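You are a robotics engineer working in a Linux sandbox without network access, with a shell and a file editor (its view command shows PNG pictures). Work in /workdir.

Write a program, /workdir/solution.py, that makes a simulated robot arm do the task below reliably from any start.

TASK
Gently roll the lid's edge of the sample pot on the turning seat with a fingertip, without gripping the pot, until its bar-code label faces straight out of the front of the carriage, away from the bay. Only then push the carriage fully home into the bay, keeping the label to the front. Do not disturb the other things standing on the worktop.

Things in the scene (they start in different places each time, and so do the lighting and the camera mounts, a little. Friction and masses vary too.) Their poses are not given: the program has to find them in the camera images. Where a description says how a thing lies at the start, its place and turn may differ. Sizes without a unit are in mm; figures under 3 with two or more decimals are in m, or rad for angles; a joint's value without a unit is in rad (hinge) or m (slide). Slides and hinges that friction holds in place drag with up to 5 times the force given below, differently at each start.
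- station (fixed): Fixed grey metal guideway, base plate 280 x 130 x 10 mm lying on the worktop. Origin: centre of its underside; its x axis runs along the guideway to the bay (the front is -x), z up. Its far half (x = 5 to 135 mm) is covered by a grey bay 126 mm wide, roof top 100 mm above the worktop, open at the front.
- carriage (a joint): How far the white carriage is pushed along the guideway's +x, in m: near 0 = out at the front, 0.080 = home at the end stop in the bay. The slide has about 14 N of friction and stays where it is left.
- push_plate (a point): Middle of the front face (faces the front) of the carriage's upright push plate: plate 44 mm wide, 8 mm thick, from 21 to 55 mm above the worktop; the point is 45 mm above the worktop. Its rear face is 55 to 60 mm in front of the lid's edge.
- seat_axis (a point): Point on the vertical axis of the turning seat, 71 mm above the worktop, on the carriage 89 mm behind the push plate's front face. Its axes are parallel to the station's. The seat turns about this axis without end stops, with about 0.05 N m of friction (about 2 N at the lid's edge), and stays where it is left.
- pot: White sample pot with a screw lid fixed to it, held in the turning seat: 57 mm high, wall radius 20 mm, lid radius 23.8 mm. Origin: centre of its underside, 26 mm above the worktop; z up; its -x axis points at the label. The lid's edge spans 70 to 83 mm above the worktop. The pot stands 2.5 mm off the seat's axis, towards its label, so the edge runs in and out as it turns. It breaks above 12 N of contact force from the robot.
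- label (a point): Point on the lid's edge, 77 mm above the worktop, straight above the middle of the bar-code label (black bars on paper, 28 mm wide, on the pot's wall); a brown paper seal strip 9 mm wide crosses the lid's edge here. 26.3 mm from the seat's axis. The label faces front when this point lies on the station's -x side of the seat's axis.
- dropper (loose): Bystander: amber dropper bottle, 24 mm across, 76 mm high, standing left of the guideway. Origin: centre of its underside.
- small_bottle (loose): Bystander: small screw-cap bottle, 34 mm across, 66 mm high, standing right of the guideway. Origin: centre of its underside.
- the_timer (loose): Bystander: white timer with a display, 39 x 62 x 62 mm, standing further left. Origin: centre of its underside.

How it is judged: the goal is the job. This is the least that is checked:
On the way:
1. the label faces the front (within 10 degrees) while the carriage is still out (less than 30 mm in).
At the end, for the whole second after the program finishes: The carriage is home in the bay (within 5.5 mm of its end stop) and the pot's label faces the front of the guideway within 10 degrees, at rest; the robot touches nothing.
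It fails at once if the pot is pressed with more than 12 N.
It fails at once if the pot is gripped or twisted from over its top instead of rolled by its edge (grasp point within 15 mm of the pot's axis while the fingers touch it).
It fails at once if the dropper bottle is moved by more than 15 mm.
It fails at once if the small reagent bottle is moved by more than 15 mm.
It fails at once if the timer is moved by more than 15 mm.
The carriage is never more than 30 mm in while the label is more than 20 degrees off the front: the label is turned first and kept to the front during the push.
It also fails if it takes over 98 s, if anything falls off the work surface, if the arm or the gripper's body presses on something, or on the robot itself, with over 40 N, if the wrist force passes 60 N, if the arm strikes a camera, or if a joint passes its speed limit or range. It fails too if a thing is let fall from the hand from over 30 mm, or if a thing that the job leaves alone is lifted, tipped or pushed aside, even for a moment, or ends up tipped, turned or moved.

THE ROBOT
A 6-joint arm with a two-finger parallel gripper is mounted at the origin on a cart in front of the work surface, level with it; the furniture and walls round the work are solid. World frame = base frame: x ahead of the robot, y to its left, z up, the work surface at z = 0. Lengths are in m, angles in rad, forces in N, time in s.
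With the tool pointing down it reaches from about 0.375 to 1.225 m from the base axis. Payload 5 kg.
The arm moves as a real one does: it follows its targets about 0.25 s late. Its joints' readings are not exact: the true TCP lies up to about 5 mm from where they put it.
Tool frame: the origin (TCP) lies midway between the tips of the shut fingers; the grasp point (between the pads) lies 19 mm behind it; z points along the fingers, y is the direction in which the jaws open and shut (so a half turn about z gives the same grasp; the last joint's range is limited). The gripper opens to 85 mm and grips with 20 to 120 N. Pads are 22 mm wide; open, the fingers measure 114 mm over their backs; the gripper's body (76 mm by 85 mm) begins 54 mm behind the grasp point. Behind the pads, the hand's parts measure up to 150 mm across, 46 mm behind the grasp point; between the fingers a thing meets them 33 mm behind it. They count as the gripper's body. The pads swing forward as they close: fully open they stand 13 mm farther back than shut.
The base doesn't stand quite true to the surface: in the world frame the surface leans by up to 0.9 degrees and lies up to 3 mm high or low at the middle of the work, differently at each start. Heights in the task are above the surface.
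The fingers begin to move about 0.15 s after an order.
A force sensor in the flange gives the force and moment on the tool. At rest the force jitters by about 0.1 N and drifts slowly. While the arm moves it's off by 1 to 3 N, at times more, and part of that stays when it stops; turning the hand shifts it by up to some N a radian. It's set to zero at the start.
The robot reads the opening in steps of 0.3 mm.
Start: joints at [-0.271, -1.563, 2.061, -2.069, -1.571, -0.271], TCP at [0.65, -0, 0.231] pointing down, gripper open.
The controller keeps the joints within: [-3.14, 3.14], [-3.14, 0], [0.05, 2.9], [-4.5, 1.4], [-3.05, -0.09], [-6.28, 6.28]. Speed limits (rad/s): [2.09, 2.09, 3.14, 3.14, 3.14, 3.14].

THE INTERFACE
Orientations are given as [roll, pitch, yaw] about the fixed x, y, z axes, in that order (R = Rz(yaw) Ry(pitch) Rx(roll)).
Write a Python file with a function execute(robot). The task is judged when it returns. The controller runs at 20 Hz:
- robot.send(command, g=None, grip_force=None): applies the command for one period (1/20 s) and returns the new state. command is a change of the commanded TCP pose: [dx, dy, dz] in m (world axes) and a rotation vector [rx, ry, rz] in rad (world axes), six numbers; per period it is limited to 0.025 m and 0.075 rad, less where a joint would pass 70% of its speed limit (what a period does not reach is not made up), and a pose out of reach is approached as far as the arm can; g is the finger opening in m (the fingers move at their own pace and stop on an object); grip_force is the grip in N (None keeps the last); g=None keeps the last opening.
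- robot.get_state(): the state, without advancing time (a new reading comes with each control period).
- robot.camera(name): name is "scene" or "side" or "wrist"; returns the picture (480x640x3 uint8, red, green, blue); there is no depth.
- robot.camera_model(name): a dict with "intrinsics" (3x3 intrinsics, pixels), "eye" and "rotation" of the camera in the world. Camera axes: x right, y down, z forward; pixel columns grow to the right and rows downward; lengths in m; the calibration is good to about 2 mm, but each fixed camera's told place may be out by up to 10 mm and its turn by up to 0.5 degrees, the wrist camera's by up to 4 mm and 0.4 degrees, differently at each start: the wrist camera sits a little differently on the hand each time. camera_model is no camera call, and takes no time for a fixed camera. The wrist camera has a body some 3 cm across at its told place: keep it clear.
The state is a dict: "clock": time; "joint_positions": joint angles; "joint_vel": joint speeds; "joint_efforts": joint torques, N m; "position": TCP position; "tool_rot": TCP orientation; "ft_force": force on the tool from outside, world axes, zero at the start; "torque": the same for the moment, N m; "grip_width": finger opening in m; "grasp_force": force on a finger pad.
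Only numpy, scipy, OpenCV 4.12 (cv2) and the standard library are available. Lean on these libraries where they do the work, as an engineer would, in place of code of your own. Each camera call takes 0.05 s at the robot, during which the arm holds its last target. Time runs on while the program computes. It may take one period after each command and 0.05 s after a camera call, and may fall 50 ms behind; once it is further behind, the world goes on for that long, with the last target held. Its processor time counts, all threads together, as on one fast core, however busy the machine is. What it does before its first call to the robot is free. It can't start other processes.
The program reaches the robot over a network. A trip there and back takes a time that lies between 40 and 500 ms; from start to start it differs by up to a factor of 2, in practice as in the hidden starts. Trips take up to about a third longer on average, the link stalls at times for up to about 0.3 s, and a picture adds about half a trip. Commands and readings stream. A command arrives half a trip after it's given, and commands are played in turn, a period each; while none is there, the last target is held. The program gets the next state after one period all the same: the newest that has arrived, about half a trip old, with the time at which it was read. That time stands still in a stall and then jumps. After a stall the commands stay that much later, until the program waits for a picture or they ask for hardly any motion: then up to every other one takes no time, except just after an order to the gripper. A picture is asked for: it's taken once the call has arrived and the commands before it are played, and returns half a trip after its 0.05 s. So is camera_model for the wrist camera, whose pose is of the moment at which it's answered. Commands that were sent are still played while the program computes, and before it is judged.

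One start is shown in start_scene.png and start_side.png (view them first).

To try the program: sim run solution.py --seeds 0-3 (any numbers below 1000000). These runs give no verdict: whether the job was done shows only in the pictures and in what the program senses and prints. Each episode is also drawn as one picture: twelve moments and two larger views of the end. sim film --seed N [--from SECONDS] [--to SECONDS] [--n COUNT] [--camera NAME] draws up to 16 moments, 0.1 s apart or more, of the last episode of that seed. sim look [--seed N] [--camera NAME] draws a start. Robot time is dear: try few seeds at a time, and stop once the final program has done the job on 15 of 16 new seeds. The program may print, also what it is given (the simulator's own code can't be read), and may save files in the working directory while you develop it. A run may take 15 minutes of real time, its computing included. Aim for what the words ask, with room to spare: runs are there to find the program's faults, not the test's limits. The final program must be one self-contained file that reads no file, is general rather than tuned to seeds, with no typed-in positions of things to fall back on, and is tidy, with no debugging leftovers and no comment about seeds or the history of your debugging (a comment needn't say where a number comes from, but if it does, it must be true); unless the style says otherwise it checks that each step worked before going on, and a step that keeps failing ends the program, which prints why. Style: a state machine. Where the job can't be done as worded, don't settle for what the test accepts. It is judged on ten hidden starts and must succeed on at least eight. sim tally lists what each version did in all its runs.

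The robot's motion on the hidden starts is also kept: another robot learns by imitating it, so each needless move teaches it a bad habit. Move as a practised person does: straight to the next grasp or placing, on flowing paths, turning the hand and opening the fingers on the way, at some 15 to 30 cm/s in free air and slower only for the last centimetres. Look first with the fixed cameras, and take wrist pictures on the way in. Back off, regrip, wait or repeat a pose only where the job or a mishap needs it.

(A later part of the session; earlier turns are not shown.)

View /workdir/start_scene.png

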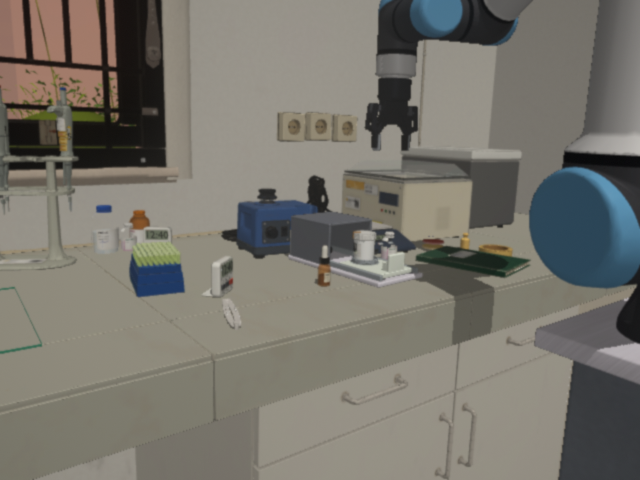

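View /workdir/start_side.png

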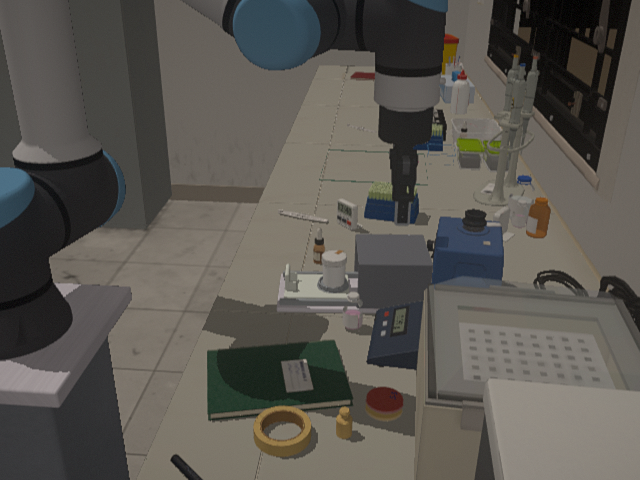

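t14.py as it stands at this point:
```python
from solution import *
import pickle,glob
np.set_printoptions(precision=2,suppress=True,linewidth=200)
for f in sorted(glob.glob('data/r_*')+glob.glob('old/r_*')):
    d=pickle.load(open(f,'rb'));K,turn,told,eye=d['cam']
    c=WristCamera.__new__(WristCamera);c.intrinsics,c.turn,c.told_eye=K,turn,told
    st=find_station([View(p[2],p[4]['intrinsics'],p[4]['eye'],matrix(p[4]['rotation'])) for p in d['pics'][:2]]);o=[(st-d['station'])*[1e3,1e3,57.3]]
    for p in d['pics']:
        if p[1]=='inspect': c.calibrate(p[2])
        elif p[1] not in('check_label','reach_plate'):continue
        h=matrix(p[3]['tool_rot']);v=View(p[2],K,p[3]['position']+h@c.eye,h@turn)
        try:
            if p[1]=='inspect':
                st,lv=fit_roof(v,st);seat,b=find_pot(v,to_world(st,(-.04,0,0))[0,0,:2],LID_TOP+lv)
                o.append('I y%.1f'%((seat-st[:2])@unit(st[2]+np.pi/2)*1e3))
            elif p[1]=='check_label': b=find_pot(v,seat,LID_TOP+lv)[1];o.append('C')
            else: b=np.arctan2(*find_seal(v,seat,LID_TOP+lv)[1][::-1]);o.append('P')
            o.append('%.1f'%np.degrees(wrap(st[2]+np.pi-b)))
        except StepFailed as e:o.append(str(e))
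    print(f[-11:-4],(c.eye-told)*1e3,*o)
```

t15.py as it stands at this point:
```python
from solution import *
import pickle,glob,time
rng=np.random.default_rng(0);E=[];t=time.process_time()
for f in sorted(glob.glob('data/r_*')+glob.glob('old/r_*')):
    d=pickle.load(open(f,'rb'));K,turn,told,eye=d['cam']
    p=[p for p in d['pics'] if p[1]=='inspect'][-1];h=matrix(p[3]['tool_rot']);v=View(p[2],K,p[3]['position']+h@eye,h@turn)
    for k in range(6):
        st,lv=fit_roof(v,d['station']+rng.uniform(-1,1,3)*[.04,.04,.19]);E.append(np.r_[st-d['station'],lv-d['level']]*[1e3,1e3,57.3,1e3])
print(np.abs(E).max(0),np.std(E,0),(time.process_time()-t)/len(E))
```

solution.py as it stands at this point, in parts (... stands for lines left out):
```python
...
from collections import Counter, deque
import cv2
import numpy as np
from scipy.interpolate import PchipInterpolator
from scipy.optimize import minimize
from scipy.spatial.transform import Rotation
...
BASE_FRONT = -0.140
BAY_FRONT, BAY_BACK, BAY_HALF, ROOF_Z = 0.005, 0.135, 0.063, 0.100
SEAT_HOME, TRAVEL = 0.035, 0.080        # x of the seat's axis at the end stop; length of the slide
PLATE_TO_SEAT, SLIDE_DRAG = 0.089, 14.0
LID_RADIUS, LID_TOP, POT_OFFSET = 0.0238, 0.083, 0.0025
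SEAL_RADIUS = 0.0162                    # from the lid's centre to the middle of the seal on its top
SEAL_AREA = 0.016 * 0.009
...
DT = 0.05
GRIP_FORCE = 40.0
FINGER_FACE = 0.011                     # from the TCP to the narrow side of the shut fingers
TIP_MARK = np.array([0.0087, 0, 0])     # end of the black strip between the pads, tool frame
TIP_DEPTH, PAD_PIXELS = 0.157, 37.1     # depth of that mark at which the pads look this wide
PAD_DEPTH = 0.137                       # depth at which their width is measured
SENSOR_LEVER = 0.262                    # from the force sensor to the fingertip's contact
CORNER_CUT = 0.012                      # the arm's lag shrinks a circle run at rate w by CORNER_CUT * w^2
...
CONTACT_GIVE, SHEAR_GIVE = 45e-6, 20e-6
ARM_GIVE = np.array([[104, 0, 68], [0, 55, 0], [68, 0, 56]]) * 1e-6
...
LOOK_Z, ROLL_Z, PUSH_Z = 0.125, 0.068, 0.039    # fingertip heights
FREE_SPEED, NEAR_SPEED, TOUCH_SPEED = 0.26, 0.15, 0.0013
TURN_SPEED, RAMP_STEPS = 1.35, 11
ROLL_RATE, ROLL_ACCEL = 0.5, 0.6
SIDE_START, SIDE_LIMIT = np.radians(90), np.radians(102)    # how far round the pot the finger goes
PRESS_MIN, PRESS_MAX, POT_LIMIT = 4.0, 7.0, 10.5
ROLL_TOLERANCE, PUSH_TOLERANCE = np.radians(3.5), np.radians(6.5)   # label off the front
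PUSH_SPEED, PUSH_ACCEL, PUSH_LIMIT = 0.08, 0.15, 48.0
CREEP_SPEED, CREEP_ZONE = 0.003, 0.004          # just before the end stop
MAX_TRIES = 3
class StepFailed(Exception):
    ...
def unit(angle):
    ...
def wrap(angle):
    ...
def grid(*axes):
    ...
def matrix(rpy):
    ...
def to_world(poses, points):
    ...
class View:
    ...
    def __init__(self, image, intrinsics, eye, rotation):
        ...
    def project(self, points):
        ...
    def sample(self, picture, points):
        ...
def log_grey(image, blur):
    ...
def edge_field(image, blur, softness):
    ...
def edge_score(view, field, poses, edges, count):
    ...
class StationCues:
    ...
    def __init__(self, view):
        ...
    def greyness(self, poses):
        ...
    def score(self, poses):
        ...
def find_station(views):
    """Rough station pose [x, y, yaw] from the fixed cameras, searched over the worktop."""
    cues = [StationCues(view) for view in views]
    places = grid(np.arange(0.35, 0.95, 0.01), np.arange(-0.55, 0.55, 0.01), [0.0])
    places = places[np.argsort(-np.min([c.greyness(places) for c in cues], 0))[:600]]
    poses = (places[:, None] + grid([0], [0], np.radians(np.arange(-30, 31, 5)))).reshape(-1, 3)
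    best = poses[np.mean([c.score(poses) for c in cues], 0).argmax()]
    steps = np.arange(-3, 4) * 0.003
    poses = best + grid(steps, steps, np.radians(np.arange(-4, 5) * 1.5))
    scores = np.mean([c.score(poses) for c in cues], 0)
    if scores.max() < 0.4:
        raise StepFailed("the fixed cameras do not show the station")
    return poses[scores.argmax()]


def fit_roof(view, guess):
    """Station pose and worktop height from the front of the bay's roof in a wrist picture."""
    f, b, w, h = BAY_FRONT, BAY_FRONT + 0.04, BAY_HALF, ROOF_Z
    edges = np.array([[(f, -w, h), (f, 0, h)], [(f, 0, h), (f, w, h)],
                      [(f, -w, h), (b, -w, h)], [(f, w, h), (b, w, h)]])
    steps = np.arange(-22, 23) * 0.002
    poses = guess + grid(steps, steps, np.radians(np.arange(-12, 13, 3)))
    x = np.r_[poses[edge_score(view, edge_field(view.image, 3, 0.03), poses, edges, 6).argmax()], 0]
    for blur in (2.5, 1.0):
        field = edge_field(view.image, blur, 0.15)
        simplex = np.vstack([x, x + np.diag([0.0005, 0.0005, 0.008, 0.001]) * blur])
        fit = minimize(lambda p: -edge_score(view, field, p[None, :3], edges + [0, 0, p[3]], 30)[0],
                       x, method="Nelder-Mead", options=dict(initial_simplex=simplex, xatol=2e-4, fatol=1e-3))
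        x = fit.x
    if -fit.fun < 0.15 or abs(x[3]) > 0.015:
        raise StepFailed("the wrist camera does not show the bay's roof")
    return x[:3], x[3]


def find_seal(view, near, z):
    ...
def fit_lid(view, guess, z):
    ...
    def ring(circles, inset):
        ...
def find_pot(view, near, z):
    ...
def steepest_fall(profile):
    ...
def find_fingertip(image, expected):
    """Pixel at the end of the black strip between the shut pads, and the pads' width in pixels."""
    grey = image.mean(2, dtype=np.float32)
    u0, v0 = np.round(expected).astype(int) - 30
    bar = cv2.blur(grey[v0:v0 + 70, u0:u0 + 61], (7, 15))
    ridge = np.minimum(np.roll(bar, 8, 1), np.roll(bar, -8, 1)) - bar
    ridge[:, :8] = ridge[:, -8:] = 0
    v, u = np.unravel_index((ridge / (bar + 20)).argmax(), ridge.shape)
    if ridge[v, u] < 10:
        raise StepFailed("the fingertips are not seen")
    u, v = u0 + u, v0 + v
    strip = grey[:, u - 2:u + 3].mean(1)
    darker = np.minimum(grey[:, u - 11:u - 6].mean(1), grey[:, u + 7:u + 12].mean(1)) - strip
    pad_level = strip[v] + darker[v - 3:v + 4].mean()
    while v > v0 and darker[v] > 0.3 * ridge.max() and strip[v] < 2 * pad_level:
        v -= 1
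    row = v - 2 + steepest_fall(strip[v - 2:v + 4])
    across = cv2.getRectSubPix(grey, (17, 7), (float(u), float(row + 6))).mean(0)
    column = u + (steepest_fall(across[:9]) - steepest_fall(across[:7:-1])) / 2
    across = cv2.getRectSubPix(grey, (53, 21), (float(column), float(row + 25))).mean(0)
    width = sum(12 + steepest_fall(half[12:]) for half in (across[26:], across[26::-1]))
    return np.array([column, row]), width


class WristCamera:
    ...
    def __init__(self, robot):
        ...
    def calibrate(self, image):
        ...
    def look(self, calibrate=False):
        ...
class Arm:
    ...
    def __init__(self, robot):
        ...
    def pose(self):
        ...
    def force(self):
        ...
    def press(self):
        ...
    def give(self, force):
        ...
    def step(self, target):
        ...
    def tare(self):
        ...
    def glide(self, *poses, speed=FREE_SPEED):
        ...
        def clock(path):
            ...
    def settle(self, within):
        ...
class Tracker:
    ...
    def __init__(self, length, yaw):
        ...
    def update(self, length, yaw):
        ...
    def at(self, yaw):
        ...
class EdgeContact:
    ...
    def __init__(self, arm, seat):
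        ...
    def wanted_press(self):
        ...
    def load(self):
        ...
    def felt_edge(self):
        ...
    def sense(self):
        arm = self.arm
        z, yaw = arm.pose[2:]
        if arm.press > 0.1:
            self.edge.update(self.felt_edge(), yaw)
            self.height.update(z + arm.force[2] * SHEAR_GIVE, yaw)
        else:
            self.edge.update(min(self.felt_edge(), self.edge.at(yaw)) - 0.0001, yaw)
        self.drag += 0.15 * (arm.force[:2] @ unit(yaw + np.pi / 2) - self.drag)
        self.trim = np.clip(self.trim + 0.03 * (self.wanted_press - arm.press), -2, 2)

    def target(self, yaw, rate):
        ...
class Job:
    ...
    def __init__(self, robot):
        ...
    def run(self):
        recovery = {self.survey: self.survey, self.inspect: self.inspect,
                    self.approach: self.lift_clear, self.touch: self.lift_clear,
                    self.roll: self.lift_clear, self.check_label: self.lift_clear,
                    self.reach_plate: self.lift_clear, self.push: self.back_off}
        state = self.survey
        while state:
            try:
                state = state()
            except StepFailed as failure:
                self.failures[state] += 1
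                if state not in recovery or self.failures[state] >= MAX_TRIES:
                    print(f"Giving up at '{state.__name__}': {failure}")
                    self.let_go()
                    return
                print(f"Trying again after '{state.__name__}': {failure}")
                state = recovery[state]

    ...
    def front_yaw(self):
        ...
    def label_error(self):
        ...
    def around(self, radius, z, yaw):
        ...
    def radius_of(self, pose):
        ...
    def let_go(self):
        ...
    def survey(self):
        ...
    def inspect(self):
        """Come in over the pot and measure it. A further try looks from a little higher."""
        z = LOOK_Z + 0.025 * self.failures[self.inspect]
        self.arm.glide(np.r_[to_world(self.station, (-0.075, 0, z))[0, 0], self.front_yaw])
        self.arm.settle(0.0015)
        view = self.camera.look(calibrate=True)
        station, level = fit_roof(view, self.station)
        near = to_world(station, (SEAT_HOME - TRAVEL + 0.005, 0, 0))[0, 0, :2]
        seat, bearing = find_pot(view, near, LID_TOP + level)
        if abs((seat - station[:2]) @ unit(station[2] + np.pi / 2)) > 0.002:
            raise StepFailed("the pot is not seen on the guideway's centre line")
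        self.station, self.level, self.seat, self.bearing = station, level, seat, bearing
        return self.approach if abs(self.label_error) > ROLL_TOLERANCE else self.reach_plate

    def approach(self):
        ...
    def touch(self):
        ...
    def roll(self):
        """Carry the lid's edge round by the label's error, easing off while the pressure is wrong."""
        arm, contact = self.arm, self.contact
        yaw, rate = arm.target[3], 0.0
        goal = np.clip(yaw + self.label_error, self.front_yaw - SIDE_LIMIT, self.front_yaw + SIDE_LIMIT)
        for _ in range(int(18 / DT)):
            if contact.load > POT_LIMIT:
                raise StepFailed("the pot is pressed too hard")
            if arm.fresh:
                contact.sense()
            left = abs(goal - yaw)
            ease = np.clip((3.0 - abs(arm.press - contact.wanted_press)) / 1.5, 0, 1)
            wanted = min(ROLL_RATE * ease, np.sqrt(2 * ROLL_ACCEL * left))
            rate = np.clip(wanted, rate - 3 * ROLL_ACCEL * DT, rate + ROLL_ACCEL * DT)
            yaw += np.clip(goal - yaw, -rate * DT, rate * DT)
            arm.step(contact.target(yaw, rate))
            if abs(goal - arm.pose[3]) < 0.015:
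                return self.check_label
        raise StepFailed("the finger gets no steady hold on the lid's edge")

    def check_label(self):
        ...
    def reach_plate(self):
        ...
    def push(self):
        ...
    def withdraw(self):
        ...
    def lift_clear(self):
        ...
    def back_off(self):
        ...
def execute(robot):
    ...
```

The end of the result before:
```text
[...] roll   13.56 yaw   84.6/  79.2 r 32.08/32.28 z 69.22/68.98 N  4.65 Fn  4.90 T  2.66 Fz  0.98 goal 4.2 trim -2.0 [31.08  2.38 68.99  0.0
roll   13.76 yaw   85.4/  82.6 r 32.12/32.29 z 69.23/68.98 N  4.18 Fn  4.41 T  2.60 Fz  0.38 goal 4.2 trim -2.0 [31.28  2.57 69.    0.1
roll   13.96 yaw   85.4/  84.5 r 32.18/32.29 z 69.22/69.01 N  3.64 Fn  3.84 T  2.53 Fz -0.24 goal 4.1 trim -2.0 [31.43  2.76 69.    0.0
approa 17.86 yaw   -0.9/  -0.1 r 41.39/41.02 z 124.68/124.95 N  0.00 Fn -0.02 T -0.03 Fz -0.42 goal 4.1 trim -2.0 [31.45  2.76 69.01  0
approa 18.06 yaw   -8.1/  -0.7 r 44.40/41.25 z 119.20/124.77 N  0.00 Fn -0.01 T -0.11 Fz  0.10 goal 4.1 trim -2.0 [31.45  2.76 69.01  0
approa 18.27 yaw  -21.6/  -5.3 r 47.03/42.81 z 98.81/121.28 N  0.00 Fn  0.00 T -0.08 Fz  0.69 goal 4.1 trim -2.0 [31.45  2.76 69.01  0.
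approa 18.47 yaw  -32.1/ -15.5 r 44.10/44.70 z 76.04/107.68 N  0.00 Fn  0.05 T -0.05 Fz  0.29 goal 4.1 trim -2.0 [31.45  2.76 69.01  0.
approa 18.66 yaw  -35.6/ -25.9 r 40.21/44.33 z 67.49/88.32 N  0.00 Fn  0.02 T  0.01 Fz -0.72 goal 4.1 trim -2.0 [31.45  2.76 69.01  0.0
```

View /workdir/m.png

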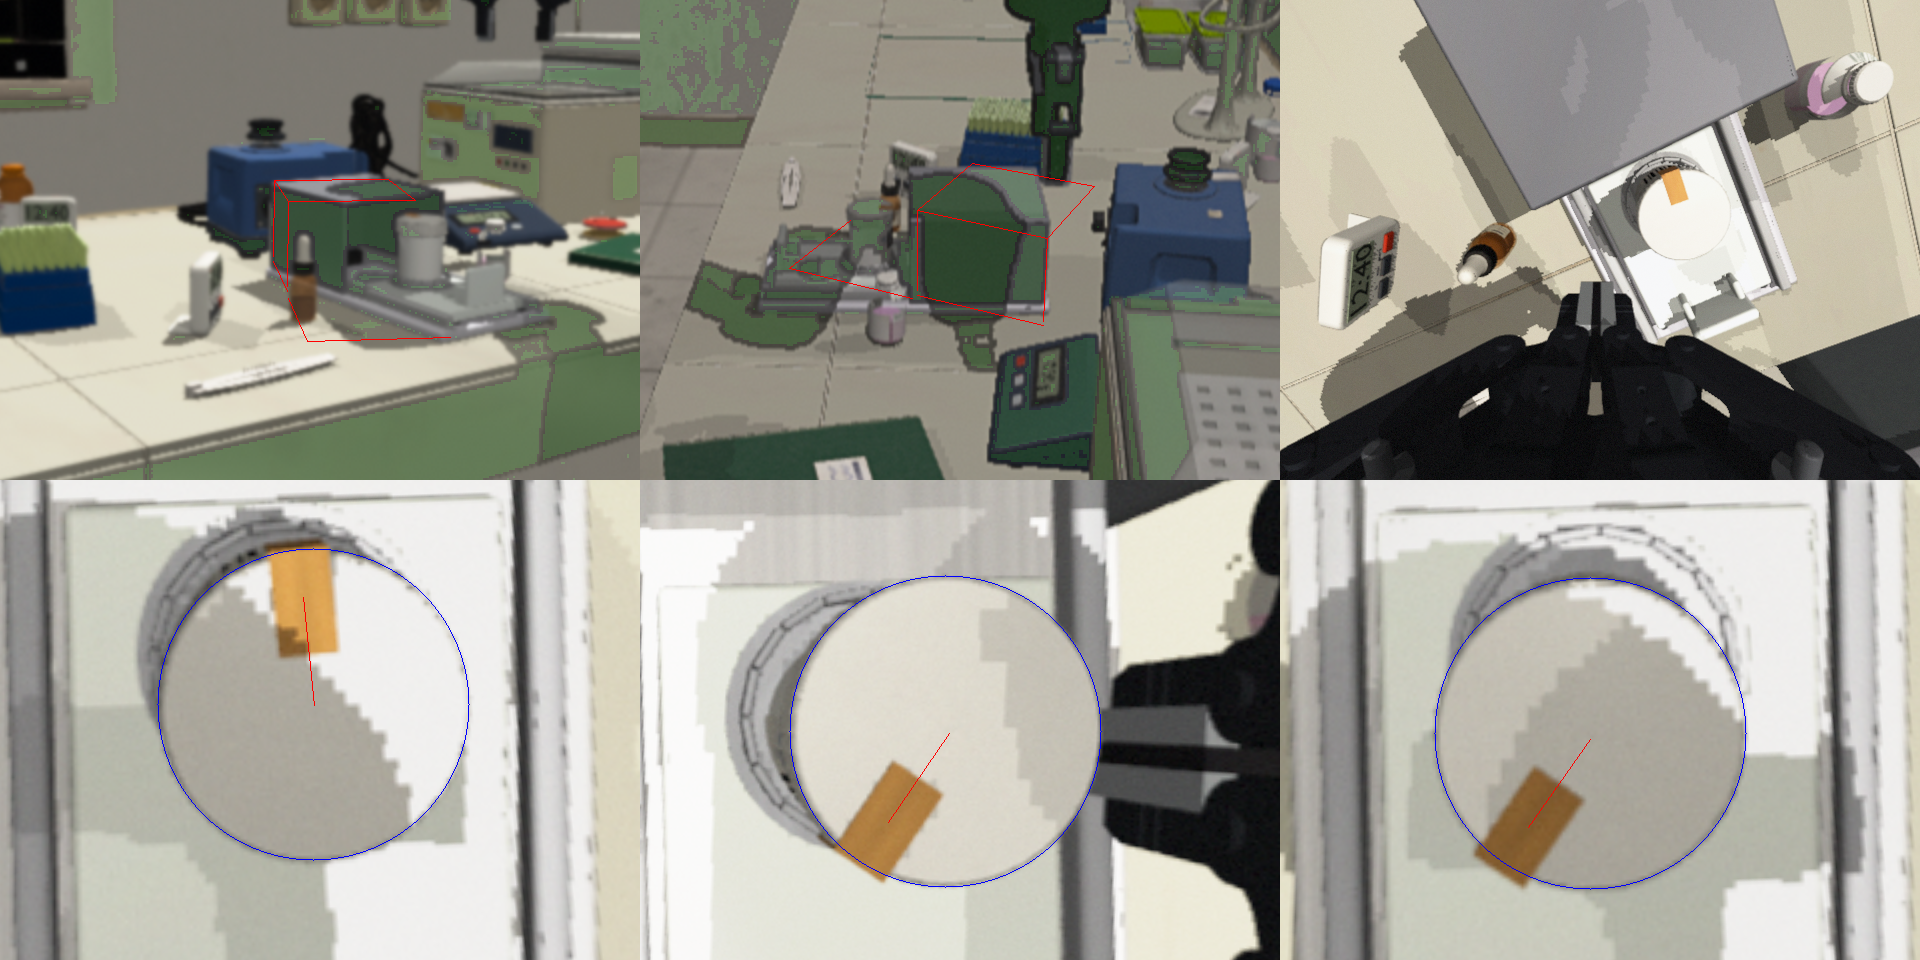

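```bash
cd /workdir; cat > t17.py <<'E'
from solution import *
import pickle
np.set_printoptions(precision=0,suppress=True,linewidth=200)
r=[]
for k,idx in(('data/r_590_209',[2,4]),('old/r_585_191',[2,4]),('old/r_590_151',[2])):
  d=pickle.load(open(k+'.pkl','rb'))
  for i in idx:
    im=d['pics'][i][2];t,w=find_fingertip(im,[321,291]);print(k,'%.2f %.2f %.2f'%(*t,w))
    g=im.mean(2);u=int(round(t[0]));print(g[272:305,u-2:u+3].mean(1));print(g[272:305,u-11:u-6].mean(1));print(g[272:305,u+7:u+12].mean(1))
    c=cv2.resize(im[260:350,283:363],None,fx=5,fy=5,interpolation=0);cv2.circle(c,tuple(((t-[283,260])*5+2).astype(int)),3,(255,0,0),-1);r.append(c)
cv2.imwrite('m.png',np.hstack(r)[...,::-1])
E
python3 t17.py
```

View /workdir/m.png

```text
data/r_590_209 317.23 278.13 36.45
[198. 198. 198. 198. 199. 191. 158. 115. 101. 101. 101. 102. 102. 103. 105. 127.  82.  38.  40.  38.  35.  37.  36.  37.  35.  32.  35.  34.  35.  33.  34.  34.  34.]
[198. 199. 199. 200. 199. 199. 199. 199. 198. 199. 198. 197. 198. 199. 198. 198. 127.  69.  74.  73.  73.  72.  72.  74.  72.  74.  73.  73.  72.  72.  72.  73.  73.]
[176. 176. 176. 176. 177. 176. 177. 177. 176. 177. 176. 176. 176. 176. 176. 174. 110.  60.  64.  61.  63.  64.  62.  64.  63.  62.  62.  58.  60.  60.  60.  58.  58.]
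data/r_590_209 320.42 287.77 36.71
[188. 186. 186. 186. 186. 183. 182. 181. 181. 182. 182. 182. 182. 176. 174. 151.  75.   7.  12.  12.  11.  13.  10.  12.  12.  13.  14.  11.  11.  11.  12.  10.  12.]
[196. 197. 198. 197. 198. 197. 197. 196. 196. 197. 197. 195. 197. 183. 173. 141.  86.  69.  71.  71.  72.  70.  71.  71.  72.  72.  73.  72.  72.  71.  71.  72.  70.]
[173. 174. 175. 174. 175. 175. 174. 174. 173. 173. 174. 173. 173. 173. 173. 146.  88.  68.  72.  73.  71.  73.  73.  72.  71.  72.  71.  71.  71.  71.  73.  72.  71.]
old/r_585_191 322.90 292.16 36.85
[243. 243. 243. 243. 243. 243. 243. 243. 243. 243. 243. 242. 242. 242. 242. 242. 242. 242. 242. 192. 102.  56.  23.  11.  11.  12.  11.  12.   9.  10.  11.  12.  10.]
[243. 243. 243. 243. 242. 242. 243. 243. 243. 243. 243. 242. 243. 242. 243. 243. 242. 242. 227. 167.  97.  71.  63.  60.  60.  59.  60.  59.  60.  60.  59.  59.  60.]
[243. 243. 243. 243. 243. 243. 243. 243. 243. 243. 242. 242. 242. 243. 242. 242. 243. 242. 242. 227. 152.  74.  61.  60.  60.  60.  60.  61.  61.  59.  60.  61.  60.]
old/r_585_191 322.96 293.40 37.05
[127. 122. 119. 114. 109. 100.  92.  94.  91.  93.  92.  92.  92.  94. 132. 145. 146. 177. 188. 188. 189. 133.  48.  10.  10.   7.   8.  11.  10.  10.   9.  11.  11.]
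[127. 123. 119. 115. 109.  98.  93.  91.  91.  92.  92. 137. 154. 153. 179. 188. 188. 189. 189. 188. 188. 148.  82.  53.  57.  56.  55.  55.  55.  56.  55.  56.  55.]
[202. 199. 208. 156. 110. 101.  93.  93.  93.  93.  93.  92.  92.  93. 109. 148. 159. 171. 184. 188. 189. 146.  82.  55.  54.  56.  56.  55.  55.  55.  55.  56.  55.]
old/r_590_151 323.48 288.89 37.25
[201. 201. 199. 200. 197. 197. 197. 197. 195. 196. 194. 193. 179. 154. 145. 144. 143. 115.  96.  96.  92.  87.  86.  83.  81.  78.  76.  74.  72.  70.  70.  67.  66.]
[197. 192. 188. 188. 187. 186. 184. 184. 183. 182. 182. 181. 175. 154. 145. 143. 144. 127. 122. 122. 122. 118. 116. 115. 115. 113. 112. 111. 109. 109. 108. 107. 106.]
[198. 199. 197. 197. 197. 195. 197. 196. 195. 194. 194. 193. 169. 149. 146. 144. 142. 128. 122. 123. 120. 118. 118. 116. 115. 112. 112. 110. 108. 107. 105. 105. 103.]
```

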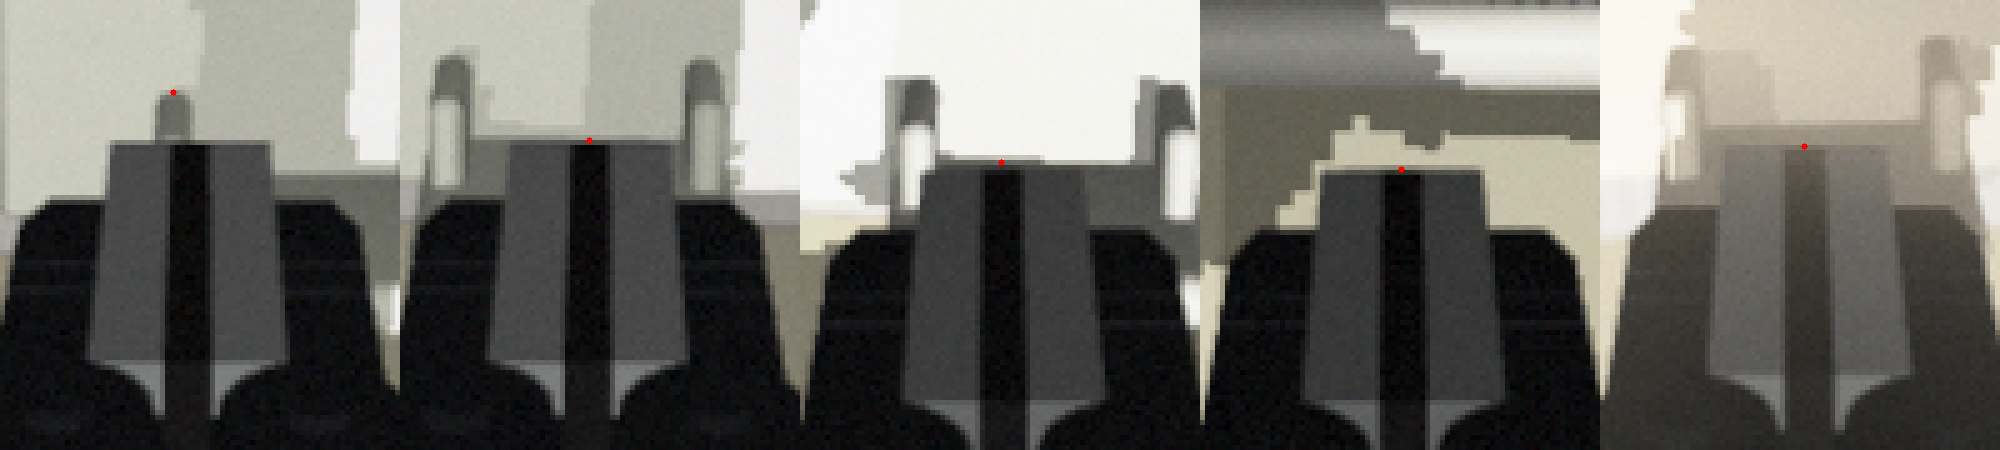

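```bash
cd /workdir; python3 - <<'E'
s=open('solution.py').read()
def rep(a,b):
    global s
    assert s.count(a)==1,a
    s=s.replace(a,b)
def between(a,b,new):
    global s
    i=s.index(a);j=s.index(b,i);s=s[:i]+new+s[j:]
between("    u0, v0 = np.round(expected)","    across = cv2.getRectSubPix(grey, (17",'''    u, v = np.round(expected).astype(int) + [0, 22]     # a row that always crosses the strip
    band = cv2.blur(grey[v - 6:v + 7], (7, 1)).mean(0)
    columns = np.arange(u - 18, u + 19)
    ridge = np.minimum(band[columns - 8], band[columns + 8]) - band[columns]
    u = columns[ridge.argmax()]
    strip = grey[:, u - 2:u + 3].mean(1)
    rows = np.arange(v, v - 45, -1)
    ends = rows[strip[rows - 2] - strip[rows] > 0.45 * ridge.max()]
    if ridge.max() < 12 or len(ends) == 0:
        raise StepFailed("the fingertips are not seen")
    row = ends[0] - 4 + steepest_fall(strip[ends[0] - 4:ends[0] + 2])
''')
between("    steps = np.arange(-3, 4) * 0.003","def fit_roof",'''
    # The cameras' told poses disagree a little, so each has its own place; they share only the yaw.
    steps, yaws = np.arange(-10, 11) * 0.005, np.radians(np.arange(-28, 29, 4))
    poses = grid(yaws, best[0] + steps, best[1] + steps)[:, [1, 2, 0]]
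    scores = np.array([c.score(poses) for c in cues]).reshape(len(cues), len(yaws), -1)
    by_yaw = scores.max(2).mean(0)
    if by_yaw.max() < 0.4:
        raise StepFailed("the fixed cameras do not show the station")
    k = by_yaw.argmax()
    places = poses.reshape(len(yaws), -1, 3)[k, scores[:, k].argmax(1), :2]
    sights = [place - view.eye[:2] for place, view in zip(places, views)]
    weights = [np.eye(2) - 0.85 * np.outer(s, s) / (s @ s) for s in sights]    # a camera judges range poorly
    return np.r_[np.linalg.solve(sum(weights), sum(w @ p for w, p in zip(weights, places))), yaws[k]]


''')
between("    steps = np.arange(-22, 23)","    for blur in (2.5, 1.0)",'''    pose = guess
    for blur, step, shifts, turns in ((5, 0.004, 13, 8), (3, 0.002, 4, 3)):
        shift = np.arange(-shifts, shifts + 1) * step
        poses = pose + grid(shift, shift, np.arange(-turns, turns + 1) * step / 0.05)
        pose = poses[edge_score(view, edge_field(view.image, blur, 0.03), poses, edges, 8).argmax()]
    x = np.r_[pose, 0]
''')
between("        if arm.press > 0.1:","        self.drag +=",'''        if arm.press < 0.1:
            self.edge.x[0] -= TOUCH_SPEED * DT      # contact lost: feel inwards
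            return
        self.edge.update(self.felt_edge(), yaw)
        self.height.update(z + arm.force[2] * SHEAR_GIVE, yaw)
''')
open('solution.py','w').write(s)
E
mkdir -p all; i=0; for f in old/r_* data/r_*; do cp $f all/$(basename $f .pkl)_$(dirname $f).pkl; done
cat > t14.py <<'E'
from solution import *
import pickle,glob,time
np.set_printoptions(precision=1,suppress=True,linewidth=200)
rng=np.random.default_rng(0);W=[]
for f in sorted(glob.glob('all/r_*')):
    d=pickle.load(open(f,'rb'));K,turn,told,eye=d['cam']
    c=WristCamera.__new__(WristCamera);c.intrinsics,c.turn,c.told_eye=K,turn,told
    t=time.process_time()
    st0=st=find_station([View(p[2],p[4]['intrinsics'],p[4]['eye'],matrix(p[4]['rotation'])) for p in d['pics'][:2]]);t=time.process_time()-t;o=[];eyes=[]
    for p in d['pics'][2:]:
        if p[1] in('inspect','reach_plate',''): 
            keep=getattr(c,'eye',None);c.calibrate(p[2]);eyes.append(c.eye)
            if p[1]!='inspect':c.eye=keep
        if p[1] not in('inspect','check_label','reach_plate'):continue
        h=matrix(p[3]['tool_rot']);v=View(p[2],K,p[3]['position']+h@c.eye,h@turn)
        try:
            if p[1]=='inspect':
                st,lv=fit_roof(v,st);seat,b=find_pot(v,to_world(st,(-.04,0,0))[0,0,:2],LID_TOP+lv)
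                for k in range(3): W.append((fit_roof(v,st+rng.uniform(-1,1,3)*[.045,.045,.55])[0]-st)*[1e3,1e3,57.3])
                o.append('I y%.1f'%((seat-st[:2])@unit(st[2]+np.pi/2)*1e3))
            elif p[1]=='check_label': b=find_pot(v,seat,LID_TOP+lv)[1];o.append('C')
            else: b=np.arctan2(*find_seal(v,seat,LID_TOP+lv)[1][::-1]);o.append('P')
            o.append('%.1f'%np.degrees(wrap(st[2]+np.pi-b)))
        except StepFailed as e:o.append(str(e))
    print(f[6:13],'%.2f'%t,'coarse',(st0-st)*[1e3,1e3,57.3],'eye',(c.eye-told)*1e3,np.ptp(eyes,axis=0)*1e3,*o)
print(np.abs(W).max(0))
E
python3 t14.py
```

```text
496_223 0.14 coarse [-13.2   0.1   3.1] eye [0.3 0.3 0.8] [0.1 0.  0.2] I y0.2 87.9 C 1.7 P 0.9
496_248 0.12 coarse [-8.  -3.3 -0.3] eye [ 2.9 -0.6 -0.5] [0.1 0.  0.3] I y0.4 156.7 C -1.9 P -1.4
498_258 0.12 coarse [-19.7   4.6   3.9] eye [ 2.1 -2.8 -1.1] [0.2 0.  0.6] I y-0.4 -83.1 C 5.9 C 1.0 P 1.4
510_276 0.12 coarse [-6.6 -1.6 -0.7] eye [-2.  -0.3 -2.6] [0.1 0.  0.2] I y0.2 62.6 C 1.0 P 0.7
512_283 0.12 coarse [-8.5 21.2 -0.3] eye [ 3.2  0.9 -1.5] [0.1 0.  0.1] I y0.2 -164.9 C -0.3 P -0.4
517_351 0.12 coarse [-4.3 -2.3 -0. ] eye [ 0.4  0.2 -1. ] [0.  0.  0.1] I y-1.0 -107.1 C -2.6 P -3.5
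526_311 0.12 coarse [-12.5   4.1  -0.3] eye [ 0.3 -2.7  0.1] [0.3 0.  0.5] I y0.2 -174.5 C 4.7 C 1.8 P -0.2
528_202 0.11 coarse [  0.5 -11.1   1.1] eye [ 2.3 -2.3  0.8] [0. 0. 0.] I y-0.6 77.6 C -1.6
535_195 0.11 coarse [-5.8  8.6 -2.4] eye [-0.1 -1.9 -1.3] [0.1 0.  0.4] I y0.1 -92.0 C -1.1 P -1.0
540_259 0.12 coarse [ 2.3  7.4 -1.1] eye [ 3.2 -1.6 -0.6] [0. 0. 0.] I y-0.4 123.6 C -0.4
542_300 0.12 coarse [ 0.6 -7.7  0.1] eye [-0.9 -4.5  0.6] [0.3 0.  0.6] I y-0.1 -107.7 C -1.8 P -2.1
554_265 0.12 coarse [ 2.5 -0.7  1.4] eye [1.2 0.5 0.7] [0.1 0.  0.2] I y-0.0 -153.5 C 1.8 P 0.5
562_357 0.11 coarse [-2.9  0.7 -2.8] eye [1.7 1.9 0.6] [0.1 0.  0.5] I y0.1 -160.2 C 1.7 P 0.7
564_266 0.11 coarse [ -2.8 -14.6  -1.3] eye [-3.8  1.5  0.9] [0.1 0.  0.2] I y0.3 -176.4 I y0.5 -175.9 I y0.8 -175.7
568_247 0.11 coarse [ 7.9 -1.3  0.4] eye [-1.2  0.2 -1. ] [0.1 0.  0.3] I y-0.2 167.2 C 1.7 P 2.6
577_150 0.12 coarse [ 1.6  0.7 -4.3] eye [-0.3 -1.1  1.7] [0.2 0.  0.3] I y-0.2 139.9 I y1.1 141.1 I y-0.2 57.5 C 1.0 P 1.5
577_262 0.12 coarse [11.   4.7 -0.6] eye [ 1.1 -1.5 -3.8] [0.  0.  0.2] I y-0.2 90.4 C 2.7 P 1.4
583_193 0.11 coarse [-1.3 -4.   0.6] eye [-1.7 -0.5 -1.1] [0.1 0.  0.3] I y0.8 -82.6 C -2.3 P -0.9
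585_191 0.12 coarse [-5.3 16.1 -5.9] eye [ 1.8 -1.2 -0.2] [0.2 0.  1.2] I y-0.1 76.1 C 1.5 P 0.0
585_229 0.12 coarse [-7.9 10.8 -1.2] eye [2.3 0.2 0.1] [0.1 0.  0.1] I y-0.9 116.3 C -2.5 P -1.6
586_251 0.12 coarse [-11.7  11.5  -0.3] eye [-3.2 -2.  -0.9] [0.1 0.  0.3] I y-0.3 179.4 C -0.4 P 0.9
587_192 0.12 coarse [-1.1  5.2  1.4] eye [-3.4  1.2  1.9] [0.  0.  0.2] I y-0.3 119.5 C 2.0 P 2.6
590_151 0.12 coarse [-5.3  0.9 -2.4] eye [-0.1 -1.5  0.8] [0.2 0.  0.3] I y-0.5 -91.1 I y-0.4 -91.7 C 1.1 I y0.0 1.3 P 1.4
590_209 0.11 coarse [-3.4  0.  -1. ] eye [ 0.2 -0.2 -1.3] [0.1 0.  0.2] I y0.7 176.2 C 35.4 I y-0.2 35.1 C -0.5 P -1.0
590_209 0.11 coarse [-4.4  9.1 -0.7] eye [-0.8 -0.9 -2.9] [0. 0. 0.] I y-0.4 -149.8 C -1.7
591_209 0.12 coarse [-4.4  9.  -0.6] eye [-0.8 -0.9 -2.8] [0.1 0.  0.2] I y-0.6 -149.6 C -1.0 P -2.0
[85.2 52.5  6.7]
```

```bash
cd /workdir; python3 - <<'E'
s=open('solution.py').read()
def between(a,b,new):
    global s
    i=s.index(a);j=s.index(b,i);s=s[:i]+new+s[j:]
between("def fit_roof(","    for blur in (2.5, 1.0)",'''def search_roof(view, guess):
    """The station pose near a guess at which a plain roof ends in a front edge and two side edges."""
    reach, depth, half = 50, 36, round(BAY_HALF * 1000)     # mm, one to a pixel of the top view
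    xs, ys = np.arange(-reach, reach + depth + 1), np.arange(-reach - half - 1, reach + half + 2)
    points = grid(BAY_FRONT + xs / 1000, ys / 1000, [ROOF_Z])
    grey = log_grey(view.image, 1.5)
    found = []
    for yaw in guess[2] + np.radians(np.arange(-30, 31, 2)):
        pose = np.r_[guess[:2], yaw]
        pixels = view.project(to_world(pose, points).reshape(len(xs), len(ys), 3))
        gx, gy = np.gradient(cv2.remap(grey, pixels, None, cv2.INTER_LINEAR, borderMode=cv2.BORDER_REPLICATE))
        size = cv2.magnitude(gx, gy)
        crosswise = (np.abs(gx) - np.abs(gy)) / (size + 0.03)
        front = cv2.blur(crosswise, (2 * half, 2))
        sides = cv2.blur(-crosswise, (2, depth), anchor=(-1, 0))
        clutter = cv2.blur(size / (size + 0.03), (2 * half - 8, depth - 4), anchor=(-1, 0))
        score = front + (np.roll(sides, half, 1) + np.roll(sides, -half, 1)) / 2 - 2 * np.roll(clutter, -4, 0)
        _, best, _, (column, row) = cv2.minMaxLoc(score[:-depth, half + 1:-half - 1])
        shift = [xs[row] / 1000, ys[column + half + 1] / 1000, 0]
        found.append((best, np.r_[to_world(pose, shift)[0, 0, :2], yaw]))
    return max(found, key=lambda item: item[0])[1]


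def fit_roof(view, guess):
    """Station pose and worktop height from the front of the bay's roof in a wrist picture."""
    f, b, w, h = BAY_FRONT, BAY_FRONT + 0.04, BAY_HALF, ROOF_Z
    edges = np.array([[(f, -w, h), (f, 0, h)], [(f, 0, h), (f, w, h)],
                      [(f, -w, h), (b, -w, h)], [(f, w, h), (b, w, h)]])
    x = np.r_[search_roof(view, guess), 0]
''')
open('solution.py','w').write(s)
E
cat > t15.py <<'E'
from solution import *
import pickle,glob,time
np.set_printoptions(precision=2,suppress=True,linewidth=200)
rng=np.random.default_rng(0);E=[];t=time.process_time()
for f in sorted(glob.glob('all/r_*')):
    d=pickle.load(open(f,'rb'));K,turn,told,eye=d['cam']
    p=[p for p in d['pics'] if p[1]=='inspect'][-1];h=matrix(p[3]['tool_rot']);v=View(p[2],K,p[3]['position']+h@eye,h@turn)
    ref,l0=fit_roof(v,d['station']+([0,0,.3] if d['level'] is None else 0))
    for k in range(8):
        try: st,lv=fit_roof(v,ref+rng.uniform(-1,1,3)*[.033,.033,.45])
        except StepFailed as e: print(f,e);continue
        E.append(np.r_[st-ref,lv-l0]*[1e3,1e3,57.3,1e3])
        if np.abs(E[-1]).max()>3: print(f,E[-1])
print(np.abs(E).max(0),np.std(E,0),(time.process_time()-t)/len(E))
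E
python3 t15.py; sed -i 's/\[.045,.045,.55\]/[.03,.03,.4]/' t14.py; python3 t14.py | cut -c1-8,42-
```

```text
all/r_528_202_old.pkl [ 0.87  2.62 -0.03 -6.72]
all/r_568_247_data.pkl [ 0.57  2.98  0.01 -7.81]
all/r_568_247_data.pkl [ 0.28  1.45  0.   -3.82]
[1.41 2.98 0.94 7.81] [0.35 0.31 0.23 0.78] 0.0691896726875
496_223 ye [0.3 0.3 0.8] [0.1 0.  0.2] I y0.1 87.6 C 1.4 P 0.3
496_248 [ 2.9 -0.6 -0.5] [0.1 0.  0.3] I y0.5 156.9 C -2.0 P -0.8
498_258 ye [ 2.1 -2.8 -1.1] [0.2 0.  0.6] I y-0.4 -83.0 C 5.6 C 1.3 P 1.4
510_276 [-2.  -0.3 -2.6] [0.1 0.  0.2] I y0.2 62.6 C 1.0 P 0.7
512_283 [ 3.2  0.9 -1.5] [0.1 0.  0.1] I y0.2 -165.0 C -0.4 P -0.6
517_351 [ 0.4  0.2 -1. ] [0.  0.  0.1] I y-0.9 -106.8 C -2.9 P -3.3
526_311 ye [ 0.3 -2.7  0.1] [0.3 0.  0.5] I y0.1 -174.7 C 4.7 C 1.6 P -0.2
528_202 ye [ 2.3 -2.3  0.8] [0. 0. 0.] I y-0.7 78.3 C -0.9
535_195 [-0.1 -1.9 -1.3] [0.1 0.  0.4] I y0.1 -92.1 C -1.2 P -1.0
540_259 [ 3.2 -1.6 -0.6] [0. 0. 0.] I y-0.4 123.6 C -0.7
542_300 [-0.9 -4.5  0.6] [0.3 0.  0.6] I y-0.0 -107.6 C -1.9 P -2.0
554_265 [1.2 0.5 0.7] [0.1 0.  0.2] I y0.0 -153.0 C 2.0 P 0.6
562_357 [1.7 1.9 0.6] [0.1 0.  0.5] I y0.0 -160.4 C 1.8 P 0.9
564_266 ye [-3.8  1.5  0.9] [0.1 0.  0.2] I y0.3 -176.2 I y0.6 -175.7 I y0.9 -175.7
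568_247 [-1.2  0.2 -1. ] [0.1 0.  0.3] I y-0.2 167.2 C 1.8 P 2.6
577_150 [-0.3 -1.1  1.7] [0.2 0.  0.3] I y-0.2 139.8 I y0.2 140.2 I y-0.1 57.9 C 0.8 P 2.2
577_262 [ 1.1 -1.5 -3.8] [0.  0.  0.2] I y-0.2 90.6 C 2.9 P 1.2
583_193 [-1.7 -0.5 -1.1] [0.1 0.  0.3] I y0.8 -82.6 C -2.3 P -1.2
585_191 [ 1.8 -1.2 -0.2] [0.2 0.  1.2] I y-0.0 76.0 C 1.6 P 0.0
585_229 [2.3 0.2 0.1] [0.1 0.  0.1] I y-0.0 117.0 C -1.7 P -0.7
586_251 ye [-3.2 -2.  -0.9] [0.1 0.  0.3] I y-0.2 179.6 C -0.5 P 0.7
587_192 [-3.4  1.2  1.9] [0.  0.  0.2] I y-0.3 119.6 C 2.0 P 3.0
590_151 [-0.1 -1.5  0.8] [0.2 0.  0.3] I y-0.5 -91.2 I y-0.2 -91.7 C 1.4 I y0.1 0.9 P 1.4
590_209 [ 0.2 -0.2 -1.3] [0.1 0.  0.2] I y0.2 175.7 C 34.8 I y-0.1 35.2 C -0.7 P -0.4
590_209 [-0.8 -0.9 -2.9] [0. 0. 0.] I y0.3 -149.3 C -1.1
591_209 [-0.8 -0.9 -2.8] [0.1 0.  0.2] I y0.4 -148.9 C -0.3 P -1.2
[1.7 0.9
```

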